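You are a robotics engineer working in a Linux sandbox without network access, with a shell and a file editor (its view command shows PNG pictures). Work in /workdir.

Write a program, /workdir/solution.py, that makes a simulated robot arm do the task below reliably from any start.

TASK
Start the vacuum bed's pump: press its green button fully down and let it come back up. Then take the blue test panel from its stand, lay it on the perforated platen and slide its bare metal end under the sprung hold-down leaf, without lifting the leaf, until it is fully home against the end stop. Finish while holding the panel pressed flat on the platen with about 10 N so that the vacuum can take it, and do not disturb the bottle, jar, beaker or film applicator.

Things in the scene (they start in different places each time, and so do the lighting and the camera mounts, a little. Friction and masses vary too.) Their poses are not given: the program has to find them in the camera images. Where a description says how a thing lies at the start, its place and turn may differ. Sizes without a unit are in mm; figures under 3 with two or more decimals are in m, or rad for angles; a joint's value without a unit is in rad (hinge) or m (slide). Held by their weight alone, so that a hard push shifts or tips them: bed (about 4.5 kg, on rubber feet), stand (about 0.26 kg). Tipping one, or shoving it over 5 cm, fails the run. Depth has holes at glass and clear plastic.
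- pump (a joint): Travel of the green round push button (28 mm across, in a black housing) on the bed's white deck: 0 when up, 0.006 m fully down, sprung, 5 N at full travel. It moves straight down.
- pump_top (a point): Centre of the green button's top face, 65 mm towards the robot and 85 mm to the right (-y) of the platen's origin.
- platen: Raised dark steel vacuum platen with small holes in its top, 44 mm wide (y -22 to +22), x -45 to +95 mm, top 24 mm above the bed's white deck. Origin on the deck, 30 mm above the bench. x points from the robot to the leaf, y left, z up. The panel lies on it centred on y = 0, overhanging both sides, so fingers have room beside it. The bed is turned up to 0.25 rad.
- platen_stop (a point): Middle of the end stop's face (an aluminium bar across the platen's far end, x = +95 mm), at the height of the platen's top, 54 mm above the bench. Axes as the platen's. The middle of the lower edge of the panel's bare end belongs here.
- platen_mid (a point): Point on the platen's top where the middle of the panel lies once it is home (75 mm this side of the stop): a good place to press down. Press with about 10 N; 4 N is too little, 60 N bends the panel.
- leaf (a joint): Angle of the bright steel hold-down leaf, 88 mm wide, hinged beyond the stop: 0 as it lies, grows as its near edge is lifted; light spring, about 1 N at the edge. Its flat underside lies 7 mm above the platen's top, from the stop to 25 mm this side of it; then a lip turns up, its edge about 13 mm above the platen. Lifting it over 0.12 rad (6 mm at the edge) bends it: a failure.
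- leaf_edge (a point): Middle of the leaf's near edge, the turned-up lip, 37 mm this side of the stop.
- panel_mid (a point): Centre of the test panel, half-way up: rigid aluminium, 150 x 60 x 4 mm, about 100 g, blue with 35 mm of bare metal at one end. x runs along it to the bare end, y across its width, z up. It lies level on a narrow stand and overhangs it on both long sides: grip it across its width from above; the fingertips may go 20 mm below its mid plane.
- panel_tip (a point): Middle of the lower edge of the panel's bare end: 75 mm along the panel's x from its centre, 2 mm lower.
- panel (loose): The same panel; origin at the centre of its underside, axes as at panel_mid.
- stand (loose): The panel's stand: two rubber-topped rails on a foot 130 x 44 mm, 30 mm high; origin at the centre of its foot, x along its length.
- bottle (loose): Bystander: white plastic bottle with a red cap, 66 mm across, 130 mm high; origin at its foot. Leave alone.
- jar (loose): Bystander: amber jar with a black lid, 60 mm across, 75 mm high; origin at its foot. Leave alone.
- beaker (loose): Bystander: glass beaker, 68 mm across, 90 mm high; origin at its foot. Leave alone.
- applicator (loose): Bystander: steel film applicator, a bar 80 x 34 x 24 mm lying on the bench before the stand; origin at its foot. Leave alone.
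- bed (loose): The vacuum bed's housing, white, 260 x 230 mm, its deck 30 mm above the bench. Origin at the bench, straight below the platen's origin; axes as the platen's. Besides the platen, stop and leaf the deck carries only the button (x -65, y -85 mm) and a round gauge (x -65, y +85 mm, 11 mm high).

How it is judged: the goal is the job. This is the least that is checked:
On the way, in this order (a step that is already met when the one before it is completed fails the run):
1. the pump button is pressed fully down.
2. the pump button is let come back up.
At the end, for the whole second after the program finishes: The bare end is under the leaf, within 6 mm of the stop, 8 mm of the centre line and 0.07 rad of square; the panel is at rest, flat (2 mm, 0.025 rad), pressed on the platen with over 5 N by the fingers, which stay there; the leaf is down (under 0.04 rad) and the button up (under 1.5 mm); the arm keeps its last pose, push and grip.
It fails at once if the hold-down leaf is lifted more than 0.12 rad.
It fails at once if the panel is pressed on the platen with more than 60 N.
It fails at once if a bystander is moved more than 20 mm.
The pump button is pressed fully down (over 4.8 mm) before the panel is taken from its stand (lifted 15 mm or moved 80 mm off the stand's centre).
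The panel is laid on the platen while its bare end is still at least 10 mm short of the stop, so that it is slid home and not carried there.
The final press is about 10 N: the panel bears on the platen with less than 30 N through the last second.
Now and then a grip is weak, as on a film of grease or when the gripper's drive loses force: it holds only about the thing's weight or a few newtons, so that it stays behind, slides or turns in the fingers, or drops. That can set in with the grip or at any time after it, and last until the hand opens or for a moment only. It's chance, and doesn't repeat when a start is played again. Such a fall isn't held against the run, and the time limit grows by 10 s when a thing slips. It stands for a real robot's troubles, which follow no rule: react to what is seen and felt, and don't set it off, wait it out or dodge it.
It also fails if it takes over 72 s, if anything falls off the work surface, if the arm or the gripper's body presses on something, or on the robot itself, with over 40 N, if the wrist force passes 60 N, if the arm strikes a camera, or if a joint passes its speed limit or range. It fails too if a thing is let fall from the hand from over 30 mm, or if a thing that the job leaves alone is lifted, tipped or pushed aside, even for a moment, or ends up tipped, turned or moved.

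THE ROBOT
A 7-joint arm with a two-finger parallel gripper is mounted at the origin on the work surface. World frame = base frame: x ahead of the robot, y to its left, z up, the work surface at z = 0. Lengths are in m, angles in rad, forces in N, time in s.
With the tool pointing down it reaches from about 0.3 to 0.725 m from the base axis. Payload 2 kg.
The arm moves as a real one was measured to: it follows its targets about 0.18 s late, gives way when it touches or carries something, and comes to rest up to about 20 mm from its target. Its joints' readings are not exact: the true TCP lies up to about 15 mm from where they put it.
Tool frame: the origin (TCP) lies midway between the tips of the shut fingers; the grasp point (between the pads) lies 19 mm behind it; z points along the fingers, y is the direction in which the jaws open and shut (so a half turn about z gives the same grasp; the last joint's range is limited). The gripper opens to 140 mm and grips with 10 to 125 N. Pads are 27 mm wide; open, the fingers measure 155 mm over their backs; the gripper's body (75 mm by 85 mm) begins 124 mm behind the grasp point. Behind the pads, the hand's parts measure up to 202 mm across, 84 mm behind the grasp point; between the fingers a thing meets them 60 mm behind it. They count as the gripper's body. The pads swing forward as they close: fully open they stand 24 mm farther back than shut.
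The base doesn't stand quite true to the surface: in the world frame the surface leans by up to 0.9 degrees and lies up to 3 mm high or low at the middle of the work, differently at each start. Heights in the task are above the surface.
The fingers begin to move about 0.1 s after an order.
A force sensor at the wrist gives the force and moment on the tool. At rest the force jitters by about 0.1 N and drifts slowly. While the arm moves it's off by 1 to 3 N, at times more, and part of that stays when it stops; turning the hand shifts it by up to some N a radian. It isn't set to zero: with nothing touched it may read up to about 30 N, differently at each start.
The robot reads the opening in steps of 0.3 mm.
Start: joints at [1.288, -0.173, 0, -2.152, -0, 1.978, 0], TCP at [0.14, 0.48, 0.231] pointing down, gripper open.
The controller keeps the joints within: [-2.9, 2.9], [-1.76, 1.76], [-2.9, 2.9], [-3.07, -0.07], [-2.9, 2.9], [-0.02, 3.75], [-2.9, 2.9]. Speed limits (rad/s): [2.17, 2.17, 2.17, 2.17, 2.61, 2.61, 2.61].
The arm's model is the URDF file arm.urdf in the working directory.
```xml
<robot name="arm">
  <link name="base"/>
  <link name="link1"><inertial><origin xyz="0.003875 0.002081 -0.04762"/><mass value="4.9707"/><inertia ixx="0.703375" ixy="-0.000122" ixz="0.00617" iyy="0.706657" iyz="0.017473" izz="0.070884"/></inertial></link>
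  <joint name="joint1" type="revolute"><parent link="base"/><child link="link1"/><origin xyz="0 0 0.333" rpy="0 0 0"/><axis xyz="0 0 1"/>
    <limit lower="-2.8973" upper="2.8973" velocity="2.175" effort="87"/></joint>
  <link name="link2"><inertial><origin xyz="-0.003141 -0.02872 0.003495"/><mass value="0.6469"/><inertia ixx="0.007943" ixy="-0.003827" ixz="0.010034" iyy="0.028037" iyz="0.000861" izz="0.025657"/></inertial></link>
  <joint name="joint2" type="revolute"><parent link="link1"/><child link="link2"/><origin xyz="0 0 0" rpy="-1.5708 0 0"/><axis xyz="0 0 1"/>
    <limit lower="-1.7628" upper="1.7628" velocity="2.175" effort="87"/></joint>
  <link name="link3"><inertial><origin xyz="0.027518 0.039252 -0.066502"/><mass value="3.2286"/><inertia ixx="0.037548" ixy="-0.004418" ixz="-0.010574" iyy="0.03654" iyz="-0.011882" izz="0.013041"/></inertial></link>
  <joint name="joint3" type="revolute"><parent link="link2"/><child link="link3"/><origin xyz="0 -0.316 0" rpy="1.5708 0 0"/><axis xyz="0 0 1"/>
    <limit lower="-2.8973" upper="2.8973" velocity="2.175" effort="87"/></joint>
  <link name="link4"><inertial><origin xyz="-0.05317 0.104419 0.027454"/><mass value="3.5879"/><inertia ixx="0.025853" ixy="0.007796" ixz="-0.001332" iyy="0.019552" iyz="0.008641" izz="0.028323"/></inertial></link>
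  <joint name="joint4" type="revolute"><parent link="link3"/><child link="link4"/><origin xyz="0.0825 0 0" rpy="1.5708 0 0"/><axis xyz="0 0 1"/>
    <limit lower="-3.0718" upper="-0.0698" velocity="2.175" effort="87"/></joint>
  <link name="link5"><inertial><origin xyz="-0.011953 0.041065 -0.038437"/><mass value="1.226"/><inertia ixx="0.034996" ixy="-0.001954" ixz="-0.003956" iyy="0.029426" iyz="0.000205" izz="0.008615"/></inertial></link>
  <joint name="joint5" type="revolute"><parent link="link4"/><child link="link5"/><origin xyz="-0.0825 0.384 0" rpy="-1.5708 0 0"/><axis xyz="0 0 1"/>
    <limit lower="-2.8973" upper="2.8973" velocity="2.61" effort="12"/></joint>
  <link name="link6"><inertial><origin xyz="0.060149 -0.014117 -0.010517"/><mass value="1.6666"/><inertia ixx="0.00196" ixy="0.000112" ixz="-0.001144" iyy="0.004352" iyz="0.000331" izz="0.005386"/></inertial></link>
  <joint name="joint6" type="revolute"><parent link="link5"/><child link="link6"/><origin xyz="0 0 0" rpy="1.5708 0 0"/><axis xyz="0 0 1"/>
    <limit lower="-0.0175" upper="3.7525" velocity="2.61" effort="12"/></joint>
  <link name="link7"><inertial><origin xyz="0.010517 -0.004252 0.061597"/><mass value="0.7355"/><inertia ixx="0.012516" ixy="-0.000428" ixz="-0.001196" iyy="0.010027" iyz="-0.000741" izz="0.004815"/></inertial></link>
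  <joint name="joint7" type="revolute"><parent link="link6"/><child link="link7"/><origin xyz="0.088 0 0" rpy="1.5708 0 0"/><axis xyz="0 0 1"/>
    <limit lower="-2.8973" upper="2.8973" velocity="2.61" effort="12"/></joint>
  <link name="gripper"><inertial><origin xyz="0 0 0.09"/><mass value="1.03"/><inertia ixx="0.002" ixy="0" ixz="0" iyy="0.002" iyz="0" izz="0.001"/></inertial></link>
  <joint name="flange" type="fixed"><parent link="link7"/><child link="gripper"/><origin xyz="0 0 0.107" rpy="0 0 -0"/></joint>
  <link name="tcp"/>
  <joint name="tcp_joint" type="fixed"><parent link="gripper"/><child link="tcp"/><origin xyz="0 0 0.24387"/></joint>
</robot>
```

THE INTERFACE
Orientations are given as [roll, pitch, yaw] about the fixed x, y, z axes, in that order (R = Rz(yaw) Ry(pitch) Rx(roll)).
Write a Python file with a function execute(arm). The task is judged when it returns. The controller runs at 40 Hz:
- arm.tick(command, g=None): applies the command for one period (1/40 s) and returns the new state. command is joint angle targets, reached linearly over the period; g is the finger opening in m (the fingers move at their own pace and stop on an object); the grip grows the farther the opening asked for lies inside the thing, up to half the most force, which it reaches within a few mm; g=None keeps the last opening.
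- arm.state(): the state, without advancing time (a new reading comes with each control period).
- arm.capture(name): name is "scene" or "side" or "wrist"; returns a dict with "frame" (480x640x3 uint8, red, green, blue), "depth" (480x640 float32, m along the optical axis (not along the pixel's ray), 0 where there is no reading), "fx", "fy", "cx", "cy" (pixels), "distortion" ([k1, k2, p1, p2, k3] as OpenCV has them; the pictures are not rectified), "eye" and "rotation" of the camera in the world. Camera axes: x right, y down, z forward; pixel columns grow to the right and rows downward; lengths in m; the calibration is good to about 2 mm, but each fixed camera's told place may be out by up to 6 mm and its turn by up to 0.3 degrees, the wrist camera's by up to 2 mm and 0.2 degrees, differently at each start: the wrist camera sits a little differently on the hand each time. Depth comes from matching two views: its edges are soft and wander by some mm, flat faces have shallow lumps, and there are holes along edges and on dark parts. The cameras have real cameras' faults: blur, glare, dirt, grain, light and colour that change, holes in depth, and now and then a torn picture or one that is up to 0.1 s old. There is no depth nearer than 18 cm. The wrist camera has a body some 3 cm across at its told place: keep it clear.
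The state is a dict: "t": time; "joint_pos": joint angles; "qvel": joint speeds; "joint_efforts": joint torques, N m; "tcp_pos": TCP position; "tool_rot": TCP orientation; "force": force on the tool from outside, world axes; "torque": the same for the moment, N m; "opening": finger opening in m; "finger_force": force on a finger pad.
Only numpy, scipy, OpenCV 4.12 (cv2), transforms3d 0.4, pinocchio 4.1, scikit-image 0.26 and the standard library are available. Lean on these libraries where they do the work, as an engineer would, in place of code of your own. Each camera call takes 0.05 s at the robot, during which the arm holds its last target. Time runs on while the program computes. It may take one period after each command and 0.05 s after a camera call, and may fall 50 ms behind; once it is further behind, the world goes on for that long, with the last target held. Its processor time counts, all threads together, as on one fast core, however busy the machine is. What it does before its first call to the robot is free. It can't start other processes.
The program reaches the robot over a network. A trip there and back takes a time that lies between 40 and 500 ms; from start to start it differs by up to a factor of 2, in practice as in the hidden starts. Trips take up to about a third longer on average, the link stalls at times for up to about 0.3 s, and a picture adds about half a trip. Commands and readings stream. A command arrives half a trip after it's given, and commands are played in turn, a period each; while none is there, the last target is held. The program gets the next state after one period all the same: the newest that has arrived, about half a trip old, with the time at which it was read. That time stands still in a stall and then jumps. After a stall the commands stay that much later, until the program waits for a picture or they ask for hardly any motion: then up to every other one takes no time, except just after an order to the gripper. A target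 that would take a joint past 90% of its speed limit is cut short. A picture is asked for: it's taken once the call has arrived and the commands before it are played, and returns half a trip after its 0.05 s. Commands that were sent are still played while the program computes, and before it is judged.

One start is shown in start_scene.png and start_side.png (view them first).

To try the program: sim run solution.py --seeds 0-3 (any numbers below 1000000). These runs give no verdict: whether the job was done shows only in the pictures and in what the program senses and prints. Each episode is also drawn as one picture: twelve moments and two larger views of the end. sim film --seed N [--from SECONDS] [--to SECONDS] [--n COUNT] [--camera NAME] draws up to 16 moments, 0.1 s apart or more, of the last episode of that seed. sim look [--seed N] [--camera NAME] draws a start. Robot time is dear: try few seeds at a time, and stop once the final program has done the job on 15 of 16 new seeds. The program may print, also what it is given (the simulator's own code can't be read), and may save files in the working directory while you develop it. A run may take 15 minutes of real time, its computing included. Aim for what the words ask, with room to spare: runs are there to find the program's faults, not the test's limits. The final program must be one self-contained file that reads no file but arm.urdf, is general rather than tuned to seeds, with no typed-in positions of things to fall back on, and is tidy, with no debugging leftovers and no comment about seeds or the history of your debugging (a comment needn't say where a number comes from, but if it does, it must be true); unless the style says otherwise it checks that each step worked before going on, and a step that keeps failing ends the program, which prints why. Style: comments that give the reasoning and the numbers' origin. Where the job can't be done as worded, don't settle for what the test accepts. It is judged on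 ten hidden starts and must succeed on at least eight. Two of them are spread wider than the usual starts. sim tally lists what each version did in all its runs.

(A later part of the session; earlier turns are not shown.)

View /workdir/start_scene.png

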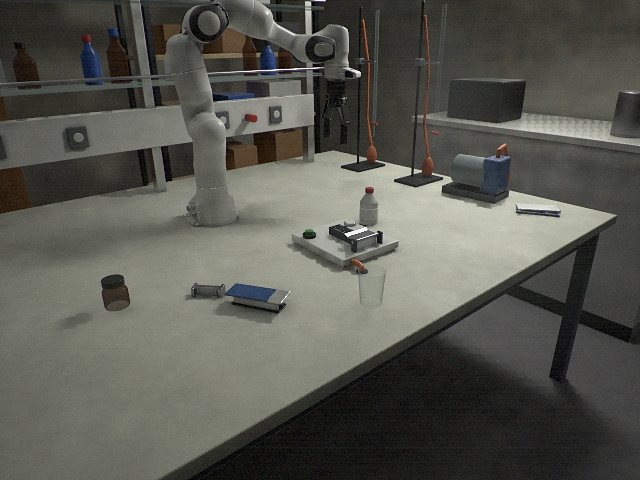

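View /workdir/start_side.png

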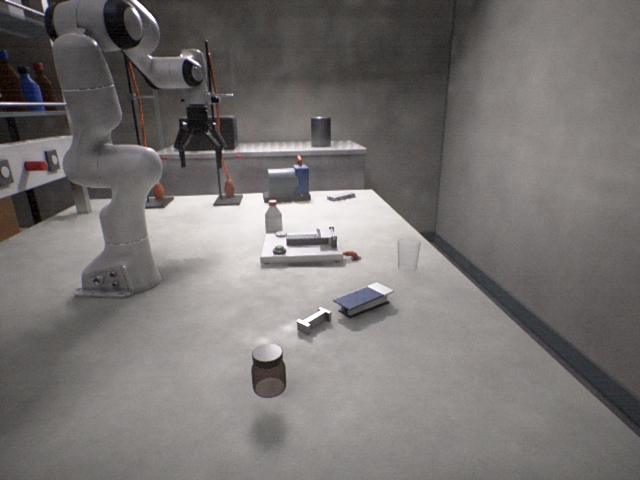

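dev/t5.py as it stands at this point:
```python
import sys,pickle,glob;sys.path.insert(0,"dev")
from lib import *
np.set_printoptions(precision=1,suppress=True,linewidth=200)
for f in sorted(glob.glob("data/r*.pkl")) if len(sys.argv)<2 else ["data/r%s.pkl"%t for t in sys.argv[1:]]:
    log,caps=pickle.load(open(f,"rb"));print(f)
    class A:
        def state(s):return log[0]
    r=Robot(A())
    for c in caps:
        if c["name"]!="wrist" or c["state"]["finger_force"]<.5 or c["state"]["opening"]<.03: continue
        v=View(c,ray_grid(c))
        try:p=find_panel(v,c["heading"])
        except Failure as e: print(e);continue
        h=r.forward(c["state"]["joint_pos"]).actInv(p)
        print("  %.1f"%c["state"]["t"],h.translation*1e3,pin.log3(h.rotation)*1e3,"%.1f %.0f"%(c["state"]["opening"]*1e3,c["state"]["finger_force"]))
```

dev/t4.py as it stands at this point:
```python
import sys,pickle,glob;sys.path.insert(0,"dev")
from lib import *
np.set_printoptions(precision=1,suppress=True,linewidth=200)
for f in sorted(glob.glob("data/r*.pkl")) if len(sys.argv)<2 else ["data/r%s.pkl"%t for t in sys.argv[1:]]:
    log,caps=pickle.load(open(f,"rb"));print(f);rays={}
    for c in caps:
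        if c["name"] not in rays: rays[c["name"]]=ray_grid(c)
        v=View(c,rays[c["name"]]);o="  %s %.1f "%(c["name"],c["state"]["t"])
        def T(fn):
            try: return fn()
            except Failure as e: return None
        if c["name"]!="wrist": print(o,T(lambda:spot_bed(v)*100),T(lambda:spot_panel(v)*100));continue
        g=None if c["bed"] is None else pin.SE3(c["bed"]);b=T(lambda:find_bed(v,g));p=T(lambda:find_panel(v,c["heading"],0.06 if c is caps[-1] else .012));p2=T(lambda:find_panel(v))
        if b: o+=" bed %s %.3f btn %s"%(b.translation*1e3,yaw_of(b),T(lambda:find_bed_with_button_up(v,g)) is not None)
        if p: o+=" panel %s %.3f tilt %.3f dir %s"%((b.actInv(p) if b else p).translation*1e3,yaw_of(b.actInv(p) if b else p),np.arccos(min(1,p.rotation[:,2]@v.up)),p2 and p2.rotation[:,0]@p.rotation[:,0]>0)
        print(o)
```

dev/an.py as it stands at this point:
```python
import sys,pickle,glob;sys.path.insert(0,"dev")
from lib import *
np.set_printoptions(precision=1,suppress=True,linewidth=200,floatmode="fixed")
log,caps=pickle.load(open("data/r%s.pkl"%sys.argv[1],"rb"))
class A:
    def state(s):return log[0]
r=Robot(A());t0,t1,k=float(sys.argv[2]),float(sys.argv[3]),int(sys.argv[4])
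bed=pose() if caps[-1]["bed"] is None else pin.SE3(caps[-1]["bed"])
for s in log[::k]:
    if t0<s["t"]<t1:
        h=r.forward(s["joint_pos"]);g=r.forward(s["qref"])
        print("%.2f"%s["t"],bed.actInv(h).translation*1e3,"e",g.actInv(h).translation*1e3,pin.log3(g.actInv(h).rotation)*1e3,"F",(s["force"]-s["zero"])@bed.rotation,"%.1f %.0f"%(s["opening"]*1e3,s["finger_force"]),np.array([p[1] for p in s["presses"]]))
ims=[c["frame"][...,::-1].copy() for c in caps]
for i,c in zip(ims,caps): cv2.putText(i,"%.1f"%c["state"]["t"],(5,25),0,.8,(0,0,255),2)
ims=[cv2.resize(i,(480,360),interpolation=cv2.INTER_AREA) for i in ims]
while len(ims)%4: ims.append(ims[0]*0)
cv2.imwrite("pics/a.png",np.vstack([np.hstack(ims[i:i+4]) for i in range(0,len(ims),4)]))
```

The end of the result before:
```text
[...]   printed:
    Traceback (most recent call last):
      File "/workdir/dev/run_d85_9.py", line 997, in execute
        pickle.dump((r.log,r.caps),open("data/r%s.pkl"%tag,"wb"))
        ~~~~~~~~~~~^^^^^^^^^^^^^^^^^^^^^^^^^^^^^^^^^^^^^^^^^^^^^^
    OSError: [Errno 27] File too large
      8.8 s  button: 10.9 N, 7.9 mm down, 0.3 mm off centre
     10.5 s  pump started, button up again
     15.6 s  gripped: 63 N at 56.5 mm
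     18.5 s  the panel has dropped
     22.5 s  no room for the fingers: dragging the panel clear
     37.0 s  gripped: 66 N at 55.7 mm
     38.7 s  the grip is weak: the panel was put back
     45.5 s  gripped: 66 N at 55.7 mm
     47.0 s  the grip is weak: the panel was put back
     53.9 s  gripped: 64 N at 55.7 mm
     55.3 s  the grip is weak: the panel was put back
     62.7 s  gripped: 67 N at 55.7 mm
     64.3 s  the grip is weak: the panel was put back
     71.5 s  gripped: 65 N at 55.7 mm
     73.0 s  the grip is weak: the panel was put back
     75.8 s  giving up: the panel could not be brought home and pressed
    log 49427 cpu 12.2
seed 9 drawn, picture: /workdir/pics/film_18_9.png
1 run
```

```bash
cd /workdir; export OPENBLAS_NUM_THREADS=1; ls -la data; python3 dev/t5.py 40074; python3 dev/t4.py 40074 | awk '$2>16'; python3 dev/an.py 40074 16 26 5; python3 dev/an.py 40074 31 43 6
```

View /workdir/pics/film_18_9.png

```text
total 345536
drwxr-xr-x 2 agent agent     4096 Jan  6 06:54 .
drwxr-xr-x 5 agent agent     4096 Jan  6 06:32 ..
-rw-r--r-- 1 agent agent 22001349 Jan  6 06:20 ex1_0.pkl
-rw-r--r-- 1 agent agent      874 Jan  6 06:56 out_10_10.txt
-rw-r--r-- 1 agent agent      918 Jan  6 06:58 out_240_6.txt
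-rw-r--r-- 1 agent agent     1037 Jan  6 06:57 out_320_8.txt
-rw-r--r-- 1 agent agent     1393 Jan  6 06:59 out_85_9.txt
-rw-r--r-- 1 agent agent 22384247 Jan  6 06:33 r171318.pkl
-rw-r--r-- 1 agent agent 31364276 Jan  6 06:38 r173875.pkl
-rw-r--r-- 1 agent agent 26855823 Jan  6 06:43 r19516.pkl
-rw-r--r-- 1 agent agent 26742020 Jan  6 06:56 r24782.pkl
-rw-r--r-- 1 agent agent 26788496 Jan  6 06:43 r25035.pkl
-rw-r--r-- 1 agent agent 53116532 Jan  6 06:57 r40074.pkl
-rw-r--r-- 1 agent agent 50556619 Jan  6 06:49 r4330.pkl
-rw-r--r-- 1 agent agent 67108864 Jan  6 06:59 r49427.pkl
-rw-r--r-- 1 agent agent 26870229 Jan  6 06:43 r66779.pkl
data/r40074.pkl
  14.2 [-0.  -0.6 17.6] [-39.3  -4.7   1.2] 56.5 63
  24.8 [ 0.2 -1.3  8.3] [  2.   -3.2 -13.1] 55.7 66
  34.5 [-0.5 -0.7  8.8] [1.9 0.1 1.5] 58.1 26
  36.8 [-0.2 -1.2  8.7] [1.6 0.8 0.7] 58.1 28
  39.0 [-0.5 -1.   8.7] [ 3.9 -7.5  2.6] 58.1 28
  wrist 17.4  bed [440.6 305.4   7.4] 0.128 btn True panel [  20.6 -235.9    3.8] 0.017 tilt 0.004 dir True
  wrist 19.3  bed [443.8 298.6   4.4] 0.130 btn True panel [  19.  -234.6    3.8] 0.032 tilt 0.002 dir True
  wrist 20.8  bed [439.9 300.8   4.2] 0.134 btn True panel [  19.6 -234.1    3.8] 0.029 tilt 0.001 dir True
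  wrist 21.3  bed [439.7 300.8   4.2] 0.134 btn True panel [  19.9 -234.3    3.8] 0.033 tilt 0.002 dir True
  wrist 24.8  panel [491.5  71.5  23.5] 0.157 tilt 0.007 dir True
  wrist 26.9  panel [490.9  71.3  10.6] 0.152 tilt 0.001 dir True
  wrist 27.5  panel [490.8  71.3  10.5] 0.156 tilt 0.001 dir True
  wrist 27.7  panel [490.9  71.3  10.5] 0.165 tilt 0.002 dir True
  wrist 28.0  panel [490.8  71.3  10.5] 0.156 tilt 0.001 dir True
  wrist 29.6  bed [443.9 298.7   4.3] 0.130 btn True panel [  19.4 -235.     3.8] 0.025 tilt 0.001 dir True
  wrist 30.9  panel [491.1  71.   10.5] 0.158 tilt 0.001 dir True
  wrist 34.5  panel [491.8  71.2  24.5] 0.160 tilt 0.003 dir True
  wrist 36.8  bed [439.1 307.7   7.8] 0.130 btn True panel [-26.6  -3.5  87.6] -0.002 tilt 0.016 dir True
  wrist 39.0  bed [437.9 307.8   7.5] 0.132 btn True panel [-26.3  -0.8  58. ] 0.001 tilt 0.000 dir True
  wrist 44.1  bed [439.8 307.    6.4] 0.131 btn True panel [20.7  0.9 58. ] 0.000 tilt 0.001 dir True
  wrist 48.2  bed [438.6 307.3   6.3] 0.131 btn True panel [21.   0.7 58. ] -0.002 tilt 0.001 dir None
16.01 [   8.8 -171.9   90.4] e [ 16.5 -85.7  10.5] [-14.7   2.4  28.5] F [-0.2 -0.5 -1.2] 60.0 0 []
16.13 [  -2.7 -118.9   87.6] e [ 10.7 -57.2   9.1] [-11.0  -0.2  20.8] F [-0.1  1.0 -0.2] 42.0 0 []
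16.26 [-13.7 -73.7  84.9] e [  0.3 -12.0   4.8] [-3.8 -4.0  9.4] F [-0.4  1.8  0.8] 42.0 0 []
16.38 [-22.4 -49.9  80.5] e [-8.1 11.7 -0.4] [-3.0 -0.5 11.8] F [-1.3  3.0 -0.4] 58.1 0 []
16.52 [-20.2 -53.1  79.5] e [-5.9  8.5 -1.9] [-3.3  0.8  3.7] F [-0.6  0.2  0.0] 91.5 0 []
16.63 [-15.9 -59.3  80.1] e [ -1.8   1.9 -13.5] [-2.6 -1.5 -4.8] F [-0.3 -0.2 -0.1] 95.0 0 []
16.76 [-11.9 -63.7  82.2] e [  2.0  -2.9 -26.3] [-1.6 -4.7 -4.1] F [ 0.1 -0.2 -1.5] 95.0 0 []
16.89 [ -9.3 -65.1  97.0] e [  4.4  -4.0 -13.2] [-1.4 -2.4 -3.6] F [0.4 0.6 0.4] 95.0 0 []
17.01 [ -9.7 -65.2 108.6] e [ 3.8 -3.6 -1.6] [-1.6  0.3 -2.7] F [ 0.3 -0.2  2.1] 95.0 0 []
17.13 [-10.1 -64.0 110.7] e [ 3.4 -2.5  0.4] [-1.1 -1.1 -0.1] F [0.2 0.4 0.5] 95.0 0 []
17.45 [-12.0 -62.7 110.4] e [ 1.5 -1.2 -0.5] [-1.6 -0.1  3.7] F [-0.2 -0.1  0.2] 95.0 0 []
17.57 [-12.8 -62.7 110.4] e [  0.7  -1.5 -12.8] [-1.7  0.2  4.4] F [-0.6 -0.2 -0.9] 99.0 0 []
17.60 [-12.7 -62.6 110.9] e [  0.6  -1.9 -29.4] [-1.5 -0.4  4.5] F [-0.1 -0.0 -0.9] 104.9 0 []
17.82 [-12.9 -62.3 136.5] e [-0.0 -0.9 -7.3] [ 1.7 -5.6  4.9] F [0.3 0.8 0.1] 139.9 0 []
17.95 [-12.8 -62.2 148.2] e [-1.2  5.4  3.5] [ 4.2 -8.7  4.6] F [-0.2 -0.6  2.1] 139.9 0 []
18.07 [-14.3 -62.7 147.3] e [-7.0 27.2 -0.3] [ 6.2 -4.4  4.1] F [ 0.1  0.0 -0.6] 139.9 0 []
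18.19 [-13.6 -64.6 147.1] e [-13.7  63.2  -5.4] [12.4 -5.8 -0.6] F [-1.4  1.3 -0.3] 139.9 0 []
18.32 [ -7.7 -83.8 146.6] e [-16.6  88.1 -10.5] [18.2 -5.7 -8.5] F [-0.8  2.0 -0.1] 139.9 0 []
18.45 [   1.9 -122.6  147.6] e [-14.8  87.3 -13.1] [17.6 -3.4 -6.9] F [-0.4  0.1 -0.0] 139.9 0 []
18.57 [  12.0 -169.2  152.1] e [ -9.7  62.9 -10.4] [14.3 -2.4 -5.3] F [ 1.2 -1.0  0.9] 139.9 0 []
18.70 [  19.3 -209.2  158.6] e [-4.2 28.6 -4.3] [ 9.9 -3.2 -3.6] F [ 0.6 -2.1  0.2] 139.9 0 []
18.82 [  22.7 -232.5  163.5] e [-1.2  5.3  0.7] [ 6.7 -4.4 -2.1] F [ 0.8 -2.2  0.9] 139.9 0 []
18.95 [  23.4 -238.2  164.6] e [-0.6 -0.3  1.8] [ 5.4 -4.7 -1.5] F [-0.4 -0.5  0.1] 139.9 0 []
19.07 [  23.1 -237.7  163.9] e [-0.9  0.2  1.1] [ 4.9 -3.2 -0.1] F [-0.3 -0.1  0.2] 139.9 0 []
19.42 [  23.0 -237.6  162.0] e [-0.9  0.3  1.6] [4.2 0.7 0.8] F [-0.2 -0.0  0.1] 139.9 0 []
19.54 [  22.8 -237.5  161.1] e [-1.1  1.1 18.5] [ 5.9  5.1 -0.9] F [ 0.5 -0.1  1.1] 124.0 0 []
19.67 [  21.5 -237.9  150.1] e [-2.0  1.9 41.4] [ 8.2 17.3 -4.4] F [0.6 0.6 3.9] 120.0 0 []
19.79 [  22.6 -238.9  119.1] e [-0.1  2.2 47.7] [ 8.8 13.5 -6.8] F [-0.6 -0.6  1.3] 120.0 0 []
19.92 [  21.9 -239.9   79.1] e [-0.1  2.3 32.8] [ 7.8  8.9 -5.8] F [ 0.1  0.3 -0.2] 120.0 0 []
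20.04 [  21.2 -240.4   48.2] e [-0.5  2.4  9.0] [ 5.6  5.0 -2.0] F [-0.0  0.9 -1.5] 120.0 0 []
20.17 [  21.4 -240.6   37.0] e [-0.3  2.3 -2.2] [4.4 3.6 0.2] F [-0.3 -0.0 -1.7] 120.0 0 []
20.29 [  21.5 -240.6   36.8] e [-0.2  2.3 -2.3] [4.4 3.3 0.3] F [ 0.1 -0.0  0.3] 120.0 0 []
20.42 [  21.6 -240.6   36.9] e [-0.1  2.3 -2.2] [4.4 3.1 0.3] F [-0.0 -0.0  0.1] 120.0 0 []
20.86 [  23.1 -240.8   39.4] e [1.4 2.1 0.3] [ 3.6 -2.0  1.1] F [-0.1  0.0  0.0] 120.0 0 []
20.99 [  23.1 -240.8   39.4] e [1.4 2.0 0.3] [ 3.4 -2.0  1.3] F [-0.4 -0.0  0.2] 120.0 0 []
21.12 [  23.1 -240.9   39.4] e [1.3 1.9 0.3] [ 3.0 -2.0  1.9] F [-0.4 -0.1 -0.2] 120.0 0 []
21.43 [  22.7 -241.1   39.2] e [1.2 1.4 3.5] [ 1.5 -1.4  2.6] F [-0.3 -0.1  0.1] 120.0 0 []
21.55 [  21.2 -241.2   38.0] e [ 0.6 -0.1 19.5] [-1.8  1.0  0.4] F [-0.1 -0.2  1.7] 103.8 0 []
21.68 [  18.1 -241.0   25.6] e [-1.7 -0.7 19.6] [-3.6  2.9 -0.7] F [-0.0  0.2  1.0] 78.3 0 []
21.80 [  17.7 -240.6    9.9] e [-2.0 -0.3  4.4] [-3.0  1.5 -0.3] F [-0.7 -0.4 -1.7] 78.0 0 []
21.93 [  17.7 -240.6    6.2] e [-2.0 -0.2  0.7] [-2.8  2.0 -0.3] F [-0.3 -0.2 -0.1] 78.0 0 []
22.05 [  17.6 -240.6    5.9] e [-2.1 -0.2  0.4] [-2.8  2.5 -0.3] F [-0.2 -0.3 -0.0] 78.0 0 []
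22.18 [  18.5 -240.5    6.3] e [-1.2 -0.2  1.6] [-2.8  1.3 -0.1] F [-0.0 -0.0  0.1] 78.0 0 []
22.30 [  19.4 -240.5    6.5] e [-0.3 -0.2  7.9] [-2.8  0.5  0.3] F [ 0.1 -0.0  0.9] 78.0 0 []
22.43 [  19.3 -240.5    2.1] e [-0.4 -0.1  7.5] [-2.6  2.0  0.6] F [0.0 0.2 0.4] 78.0 0 []
22.54 [  19.7 -240.3   -3.7] e [0.0 0.0 1.8] [-2.3  1.4  1.0] F [ 0.1  0.4 -1.3] 78.0 0 [0.3]
22.68 [  19.8 -240.3   -5.0] e [0.1 0.1 0.4] [-2.1  1.8  1.2] F [ 0.3 -0.0  0.1] 78.0 0 [1.0]
22.81 [  19.6 -240.2   -5.4] e [-0.0  0.2  0.1] [-1.5  2.4  1.2] F [ 0.3 -0.0  0.2] 78.0 0 [1.5]
22.93 [  19.2 -240.1   -6.0] e [-0.5  0.3 -0.5] [-1.0  3.6  1.0] F [0.2 0.1 0.3] 78.0 0 [2.0]
23.06 [  18.6 -240.0   -6.8] e [-1.0  0.4 -1.3] [-0.6  5.1  0.9] F [-0.1  0.3 -0.0] 78.0 0 [2.5]
23.18 [  18.2 -239.9   -7.6] e [-1.4  0.5 -2.1] [-0.3  6.1  0.8] F [0.0 0.0 0.1] 78.0 0 [3.0]
23.30 [  17.8 -239.9   -8.6] e [-1.8  0.6 -3.1] [0.0 6.8 0.7] F [0.1 0.1 0.2] 78.0 0 [3.5]
23.43 [  17.8 -239.9   -8.6] e [-1.8  0.6 -3.2] [0.1 6.6 0.6] F [-1.4 -0.0  3.5] 78.0 2 [3.6]
23.54 [  18.2 -240.6   -8.1] e [-1.4 -0.2 -2.7] [-1.0  5.7  1.0] F [ -8.4 -12.2  15.7] 74.2 9 [3.4]
23.68 [  20.8 -244.2   -4.8] e [ 1.0 -3.9  0.6] [-1.1 -2.2 -2.8] F [0.5 0.2 0.1] 55.7 66 [2.3]
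23.80 [  20.6 -244.0   -5.2] e [ 0.8 -3.7 -0.0] [-1.0 -1.9 -2.5] F [-0.8 -0.6  6.1] 55.7 67 [1.4]
23.92 [  20.6 -244.0   -5.2] e [ 0.8 -3.7  0.0] [-1.0 -1.9 -2.5] F [-0.9 -0.6  5.8] 55.7 67 [0.0]
24.05 [  20.6 -244.0   -5.2] e [ 0.8 -3.7 -0.5] [-1.0 -1.9 -2.4] F [-0.7 -0.9  4.6] 55.7 67 []
24.17 [  20.7 -244.0   -5.1] e [  0.7  -3.6 -10.4] [-1.0 -2.0 -2.4] F [-0.5 -1.0  3.3] 55.7 66 []
24.30 [  21.8 -242.4   -0.4] e [  1.8  -2.1 -11.2] [-0.1 -5.8 -1.0] F [ 0.5 -0.5 -1.5] 55.7 66 []
24.43 [  20.8 -240.4    7.0] e [ 0.8  0.0 -3.8] [ 1.0 -3.9  1.4] F [0.0 0.5 0.1] 55.7 66 []
24.56 [  20.8 -239.2    7.9] e [ 0.9  1.2 -2.9] [ 1.4 -4.1  3.1] F [ 0.1  0.2 -1.0] 55.7 66 []
24.68 [  20.9 -239.0    8.0] e [ 0.9  1.3 -2.8] [ 1.5 -4.3  3.4] F [ 0.3 -0.0 -0.9] 55.7 66 []
24.95 [  20.5 -239.0    8.0] e [0.7 1.3 2.8] [ 1.5 -3.0  3.4] F [ 0.0  0.1 -0.8] 55.7 66 []
25.07 [  19.5 -239.0    6.6] e [-0.2  1.2 11.2] [1.5 0.2 3.4] F [0.8 0.3 0.1] 55.7 66 []
25.20 [  17.6 -239.0   -0.9] e [-2.0  1.4  4.3] [1.8 6.4 3.6] F [-0.3 -0.0 -2.1] 55.7 66 []
25.33 [  19.2 -238.9   -3.4] e [-0.4  1.4  1.8] [1.8 2.2 3.6] F [ 0.4  0.1 -0.9] 55.7 66 []
25.45 [  19.2 -238.9   -4.6] e [-0.4  1.4  0.6] [1.8 2.2 3.5] F [ 0.2  0.0 -1.2] 55.7 66 []
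25.57 [  19.4 -238.9   -4.9] e [-0.2  1.5  0.3] [1.9 1.7 2.9] F [-0.0 -0.0 -0.7] 55.7 66 []
25.70 [  19.6 -238.9   -4.9] e [-0.0  1.4  0.3] [1.8 1.3 2.4] F [ 0.2  0.1 -0.8] 55.7 66 []
25.82 [  20.0 -238.9   -4.8] e [0.4 1.4 0.4] [1.8 0.2 1.7] F [ 0.1 -0.2  0.4] 79.9 0 []
25.95 [  20.5 -238.9   -4.6] e [ 0.8  1.5 -5.7] [ 1.8 -1.1  1.2] F [0.2 0.1 0.2] 95.0 0 []
31.07 [  22.7 -243.1   38.8] e [ 0.7 -0.2  3.1] [ 3.2 -0.5  1.3] F [0.1 0.1 0.1] 120.0 0 []
31.22 [  21.5 -243.1   37.4] e [ 0.6 -2.0 22.7] [ 0.4  1.2 -0.9] F [0.3 0.1 1.8] 102.0 0 []
31.37 [  19.2 -242.1   19.9] e [-1.0 -1.5 14.5] [-0.0  0.7  0.0] F [ 0.6 -0.0 -0.4] 78.0 0 []
31.52 [  19.3 -241.4    7.4] e [-0.9 -0.7  1.9] [ 0.5 -0.0  1.3] F [ 0.7  0.2 -0.8] 78.0 0 []
31.67 [  18.5 -241.4    5.9] e [-1.8 -0.7  0.4] [0.5 2.5 1.3] F [0.3 0.3 0.0] 78.0 0 []
31.82 [  18.9 -241.4    6.0] e [-1.3 -0.7  1.3] [0.5 2.0 1.3] F [0.1 0.0 0.0] 78.0 0 []
31.96 [  19.8 -241.4    6.2] e [-0.5 -0.7  9.0] [0.5 1.1 1.3] F [0.1 0.0 0.6] 78.0 0 []
32.12 [  20.0 -241.3   -0.8] e [-0.2 -0.6  4.8] [0.7 1.7 1.5] F [-0.2 -0.3 -1.0] 78.0 0 [0.0]
32.27 [  20.4 -241.1   -5.0] e [ 0.2 -0.4  0.6] [0.9 1.3 1.7] F [ 0.2 -0.4 -0.1] 78.0 0 [0.7]
32.42 [  20.2 -240.9   -5.3] e [ 0.1 -0.2  0.3] [0.9 2.0 1.6] F [-0.0 -0.3 -0.0] 78.0 0 [1.4]
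32.57 [  19.8 -240.8   -6.0] e [-0.4  0.0 -0.4] [0.9 3.3 1.1] F [ 0.1 -0.1 -0.2] 78.0 0 [2.0]
32.71 [  19.2 -240.7   -6.9] e [-1.0  0.1 -1.3] [1.0 5.0 0.7] F [ 0.1 -0.3  0.4] 78.0 0 [2.6]
32.87 [  18.5 -240.6   -8.1] e [-1.6  0.2 -2.5] [1.0 6.4 0.3] F [ 0.2 -0.3 -0.2] 78.0 0 [3.2]
33.01 [  18.3 -240.6   -8.7] e [-1.8  0.3 -3.1] [ 1.0  6.6 -0.9] F [-1.1 -0.2  2.9] 78.0 1 [3.7]
33.17 [  18.4 -240.6   -8.7] e [-1.7  0.3 -3.1] [ 0.9  6.5 -1.5] F [-3.9 -5.4 17.4] 77.2 10 [3.7]
33.33 [  20.8 -239.8   -5.1] e [0.7 1.0 0.5] [-0.8 -1.6  1.1] F [-0.2  0.4  0.0] 55.7 64 [2.9]
33.46 [  21.0 -239.8   -5.2] e [0.9 1.0 0.0] [-0.8 -2.3  1.1] F [ 0.1 -0.3  2.8] 55.7 66 [1.4]
33.62 [  20.5 -239.8   -5.7] e [ 0.4  1.0 -0.5] [-0.8 -1.2  1.1] F [ 0.1 -0.3  3.0] 58.1 28 [0.0]
33.77 [  20.5 -239.8   -5.7] e [ 0.3  1.1 -6.0] [-0.8 -1.2  1.1] F [ 0.1 -0.5  3.1] 58.1 28 []
33.92 [  21.9 -239.8   -2.5] e [  1.5   1.1 -13.2] [-0.9 -5.3  1.0] F [ 0.3 -0.0 -2.5] 58.1 26 []
34.07 [  21.3 -240.0    6.9] e [ 0.8  0.8 -3.9] [-1.3 -4.6  0.8] F [-0.2 -0.3  0.0] 58.1 26 []
34.22 [  21.5 -240.0    8.2] e [ 1.0  0.8 -2.5] [-1.4 -5.0  0.7] F [-0.2 -0.1 -1.1] 58.1 26 []
34.50 [  21.5 -240.0    8.4] e [ 1.0  0.8 -2.6] [-1.4 -4.0  0.7] F [ 0.1 -0.1 -1.0] 58.1 26 []
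34.66 [  21.6 -240.0    9.2] e [  0.9   0.9 -16.5] [-1.4 -3.7  0.7] F [ 0.0 -0.1 -2.6] 58.1 28 []
34.80 [  22.9 -240.3   22.9] e [  1.4   0.9 -39.6] [-2.1 -4.4  0.3] F [-0.7  0.6 -2.4] 58.1 28 []
34.95 [  24.2 -241.0   58.5] e [  1.9   0.2 -40.8] [-3.7 -2.3 -0.9] F [-0.2 -0.8 -2.1] 58.1 28 []
35.10 [  24.4 -241.6   97.4] e [  1.7  -0.6 -16.5] [-4.7  0.1 -1.4] F [ 0.0 -0.8  0.0] 58.1 28 []
35.25 [  23.3 -241.6  114.4] e [ 0.8 -2.4  0.3] [-4.4  0.5 -0.7] F [-0.4 -0.1  0.6] 58.1 28 []
35.40 [  22.9 -240.8  114.8] e [  3.8 -20.6   3.2] [-4.5  0.7  3.7] F [ 0.3 -1.4 -0.7] 58.1 28 []
35.55 [  18.3 -224.4  111.6] e [  7.7 -48.7   5.7] [-1.7  6.1 17.1] F [ 0.8 -3.2 -0.4] 58.1 28 []
35.70 [   9.2 -180.7  104.5] e [ 11.1 -65.3   6.6] [-1.9  6.2 16.9] F [ 0.4 -1.3 -2.4] 58.1 28 []
35.85 [  -4.4 -118.4   98.7] e [  9.9 -61.6   8.8] [-1.2  1.6 15.0] F [ 0.7 -0.7 -0.1] 58.1 28 []
36.00 [-18.5 -58.7  90.1] e [  4.3 -42.3   5.7] [ 0.2 -0.5 11.2] F [-0.5  0.9 -1.5] 58.1 28 []
36.15 [-25.7 -18.2  83.9] e [  0.1 -16.7   1.5] [-0.5  2.5  5.6] F [-1.0  0.8 -1.7] 58.1 28 []
36.30 [-27.5  -2.0  80.8] e [-1.6 -1.2 -1.4] [-1.4  4.5  2.5] F [-0.2  0.8 -0.9] 58.1 28 []
36.45 [-27.3  -1.6  80.2] e [-1.3 -0.8 -2.0] [-1.9  5.3  1.5] F [-0.1 -0.2 -0.9] 58.1 28 []
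36.60 [-27.2  -1.8  80.2] e [-1.2 -1.0 -2.0] [-1.9  5.3  1.2] F [ 0.1 -0.2 -1.0] 58.1 28 []
36.91 [-26.9  -1.6  80.4] e [-0.8 -1.3  2.0] [-2.3  5.0  0.7] F [-0.1 -0.1 -0.9] 58.1 28 []
37.05 [-26.8  -1.4  79.8] e [ 0.0 -2.3 14.3] [-4.0  4.9 -0.4] F [ 0.1 -0.4  0.6] 58.1 28 []
37.22 [-26.7  -0.0  68.0] e [ 0.7 -1.8 11.7] [-1.9 -0.3  0.6] F [-0.6 -0.7 -0.4] 58.1 28 []
37.36 [-27.5   0.6  57.5] e [-0.0 -1.2  1.8] [-1.4 -0.7  2.2] F [-0.0 -0.2 -1.8] 58.1 28 []
37.51 [-28.2   0.3  55.0] e [-0.7 -1.5 -0.7] [-2.8  1.8  2.3] F [-0.1 -0.4 -1.0] 58.1 28 []
37.67 [-28.3   0.3  54.8] e [-0.8 -1.6 -0.9] [-3.0  2.2  2.3] F [ 0.0 -0.2 -1.1] 58.1 28 []
37.81 [-28.3   0.3  54.8] e [-0.8 -1.6  3.0] [-3.0  2.2  2.3] F [0.0 0.0 0.2] 58.1 28 []
37.96 [-27.9   0.6  51.8] e [-0.5 -1.3  1.1] [-2.7  1.9  2.5] F [-0.2  0.2 -0.6] 58.1 28 [0.3]
38.11 [-27.4   1.0  50.9] e [ 0.1 -0.8  0.2] [-1.9  0.5  2.6] F [0.1 0.1 0.3] 58.1 28 [1.2]
38.26 [-27.5   1.1  50.6] e [ 0.0 -0.8 -0.1] [-2.1  0.8  2.6] F [-0.3 -0.2  2.1] 58.1 28 [2.1]
38.41 [-27.5   1.1  50.6] e [ 0.0 -0.8 -0.1] [-2.1  0.8  2.4] F [-0.1 -0.2  2.3] 58.1 28 [2.7]
38.56 [-27.5   1.1  50.5] e [-0.0 -0.8 -0.1] [-2.1  0.9  2.0] F [ 0.1 -0.3  2.6] 58.1 28 [3.2]
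38.71 [-27.5   1.1  50.4] e [ 0.0 -0.8 -0.3] [-2.1  0.9  1.5] F [-0.2 -0.6  3.3] 58.1 28 [3.6]
38.99 [-27.5   1.1  50.4] e [-0.0 -0.8 -0.3] [-2.0  1.0  0.9] F [-0.0 -0.3  3.9] 58.1 28 [3.8]
39.13 [-27.5   1.1  50.4] e [-0.4 -0.8 -0.3] [-2.0  0.9  0.7] F [-0.0 -0.3  3.8] 58.1 28 [4.0]
39.29 [-27.5   1.1  50.4] e [-2.1 -0.8 -0.3] [-1.7  0.6  0.3] F [-0.1 -0.4  4.5] 58.1 28 [4.1]
39.44 [-27.3   1.2  50.2] e [-5.4 -0.7 -0.5] [-1.0  0.1 -0.7] F [-0.9 -0.6  4.2] 58.1 29 [4.1]
39.58 [-24.5   2.2  50.2] e [-7.9  0.3 -0.5] [-0.0 -2.3 -1.8] F [-1.1 -0.4  4.0] 58.1 29 [4.2]
39.73 [-18.5   3.5  49.9] e [-8.4  1.5 -0.7] [ 1.3 -5.6 -4.3] F [-1.4  0.3  4.9] 58.1 29 [4.2]
39.80 [-15.6   3.6  49.8] e [-12.5   1.7  -0.8] [ 1.5 -6.5 -4.8] F [-1.4  0.3  4.4] 58.1 29 [4.2]
40.04 [-4.7  3.5 49.2] e [-8.5  1.6 -1.4] [ 1.3 -4.8 -5.0] F [-0.1 -0.1  4.1] 58.1 29 [4.2]
40.19 [-1.2  3.5 48.7] e [-10.7   1.6  -1.9] [ 0.9 -4.3 -4.7] F [-0.8 -0.0  4.1] 58.1 29 [4.3]
40.33 [ 2.8  3.4 48.5] e [-10.8   1.4  -2.1] [ 0.2 -3.5 -3.7] F [-1.2  0.4  3.7] 58.1 29 [4.4]
40.49 [ 8.0  2.5 48.2] e [-7.9  0.6 -2.3] [-1.4 -1.0 -2.2] F [-0.6  0.2  4.3] 58.1 29 [4.6]
40.64 [11.9  1.8 47.9] e [-4.7 -0.2 -2.6] [-2.6  1.1 -1.3] F [-0.6  0.1  4.5] 58.1 29 [4.7]
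40.78 [14.0  1.4 47.6] e [-2.7 -0.6 -2.8] [-3.2  2.1 -0.4] F [-0.2  0.0  4.3] 58.1 29 [4.7]
40.94 [14.7  1.2 47.5] e [-2.0 -0.8 -2.9] [-3.3  2.3  0.3] F [-0.8  0.4  4.6] 58.1 30 [4.7]
41.09 [14.7  1.2 47.5] e [-2.0 -0.8 -2.9] [-3.3  2.3  0.5] F [-0.7  0.5  4.5] 58.1 29 [4.7]
41.24 [14.7  1.2 47.4] e [-1.9 -0.8 -3.0] [-3.0  2.5  0.7] F [-0.8  0.6  4.3] 58.1 28 [4.8 0.9]
41.39 [14.9  1.1 47.3] e [-1.8 -0.9 -3.1] [-2.8  2.7  0.9] F [-0.5  0.7  4.1] 58.1 28 [4.8 2.0]
41.54 [15.5  0.8 47.4] e [-1.2 -1.1 -3.0] [-2.1  1.7  0.7] F [-0.8  0.5  3.5] 58.1 28 [4.9 3.2]
41.69 [17.6  0.5 47.2] e [ 0.9 -1.5 -3.1] [ 0.1 -2.5 -0.3] F [-0.6  0.3  3.5] 58.1 28 [5.1 4.3]
41.84 [20.4  0.3 47.1] e [ 3.8 -1.6 -3.2] [ 3.1 -8.5 -1.5] F [-0.3 -0.1  3.2] 58.1 28 [5.3 5.4]
41.85 [20.6  0.3 47.1] e [ 3.9 -1.6 -3.2] [ 3.3 -8.8 -1.5] F [-0.2 -0.3  3.1] 58.1 28 [5.4 5.8]
42.14 [22.5  0.3 46.8] e [ 5.9 -1.6 -3.5] [  4.6 -11.4  -2.0] F [-2.5 -0.6  2.9] 58.1 28 [5.6 6.4]
42.29 [24.5  0.3 46.3] e [ 7.8 -1.6 -3.9] [  4.8 -11.9  -2.3] F [-2.1 -0.9  2.7] 58.1 28 [6.0 7.2]
42.44 [25.9  0.9 46.0] e [ 9.2 -1.1 -4.2] [  5.1 -12.5  -2.0] F [-2.2 -1.1  2.7] 58.1 28 [6.4 8.0]
42.59 [27.3  1.6 46.1] e [ 1.4 -0.4  0.1] [  5.4 -13.0  -1.6] F [-6.1 -1.3  3.3] 56.0 63 [0.4 0.5]
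42.74 [27.3  1.7 46.1] e [ 1.4 -0.2  0.1] [  4.0 -10.1  -0.3] F [-5.0 -1.4  5.2] 56.0 64 []
42.77 [27.2  1.6 46.1] e [ 1.3 -0.3  0.1] [ 3.2 -8.6  0.0] F [-3.9 -0.7  4.0] 56.0 63 []
```

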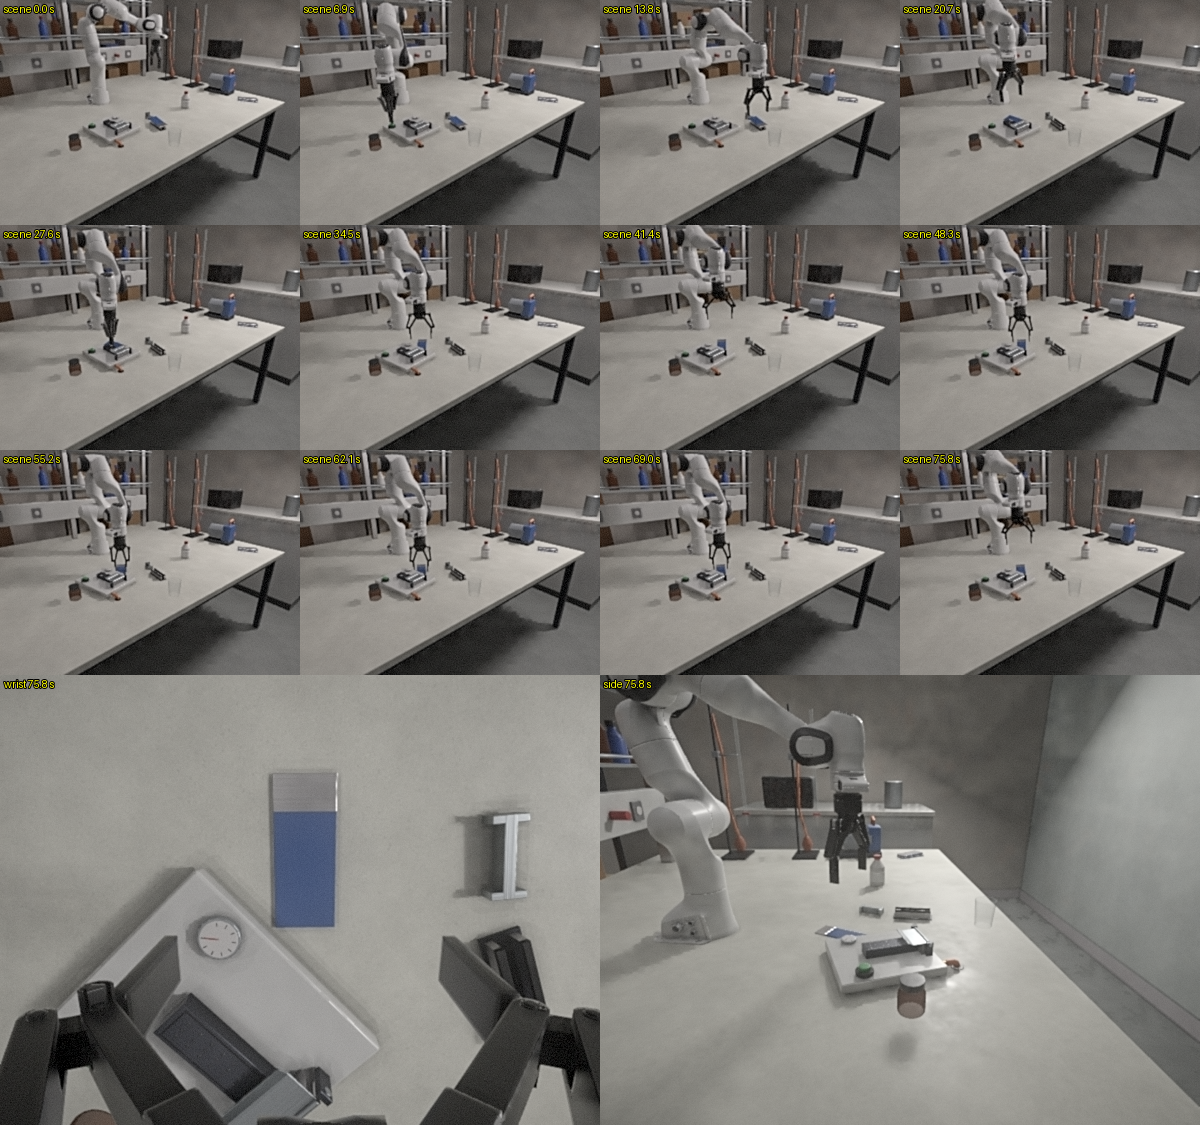

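```bash
cd /workdir; sim film --seed 9 --from 22 --to 31 --n 12 --camera wrist;  sim film --seed 6 --from 21.5 --to 36 --n 12 --camera wrist
```

```text
picture: /workdir/pics/part_1_9.png
picture: /workdir/pics/part_2_6.png
```

View /workdir/pics/part_1_9.png

View /workdir/pics/part_2_6.png

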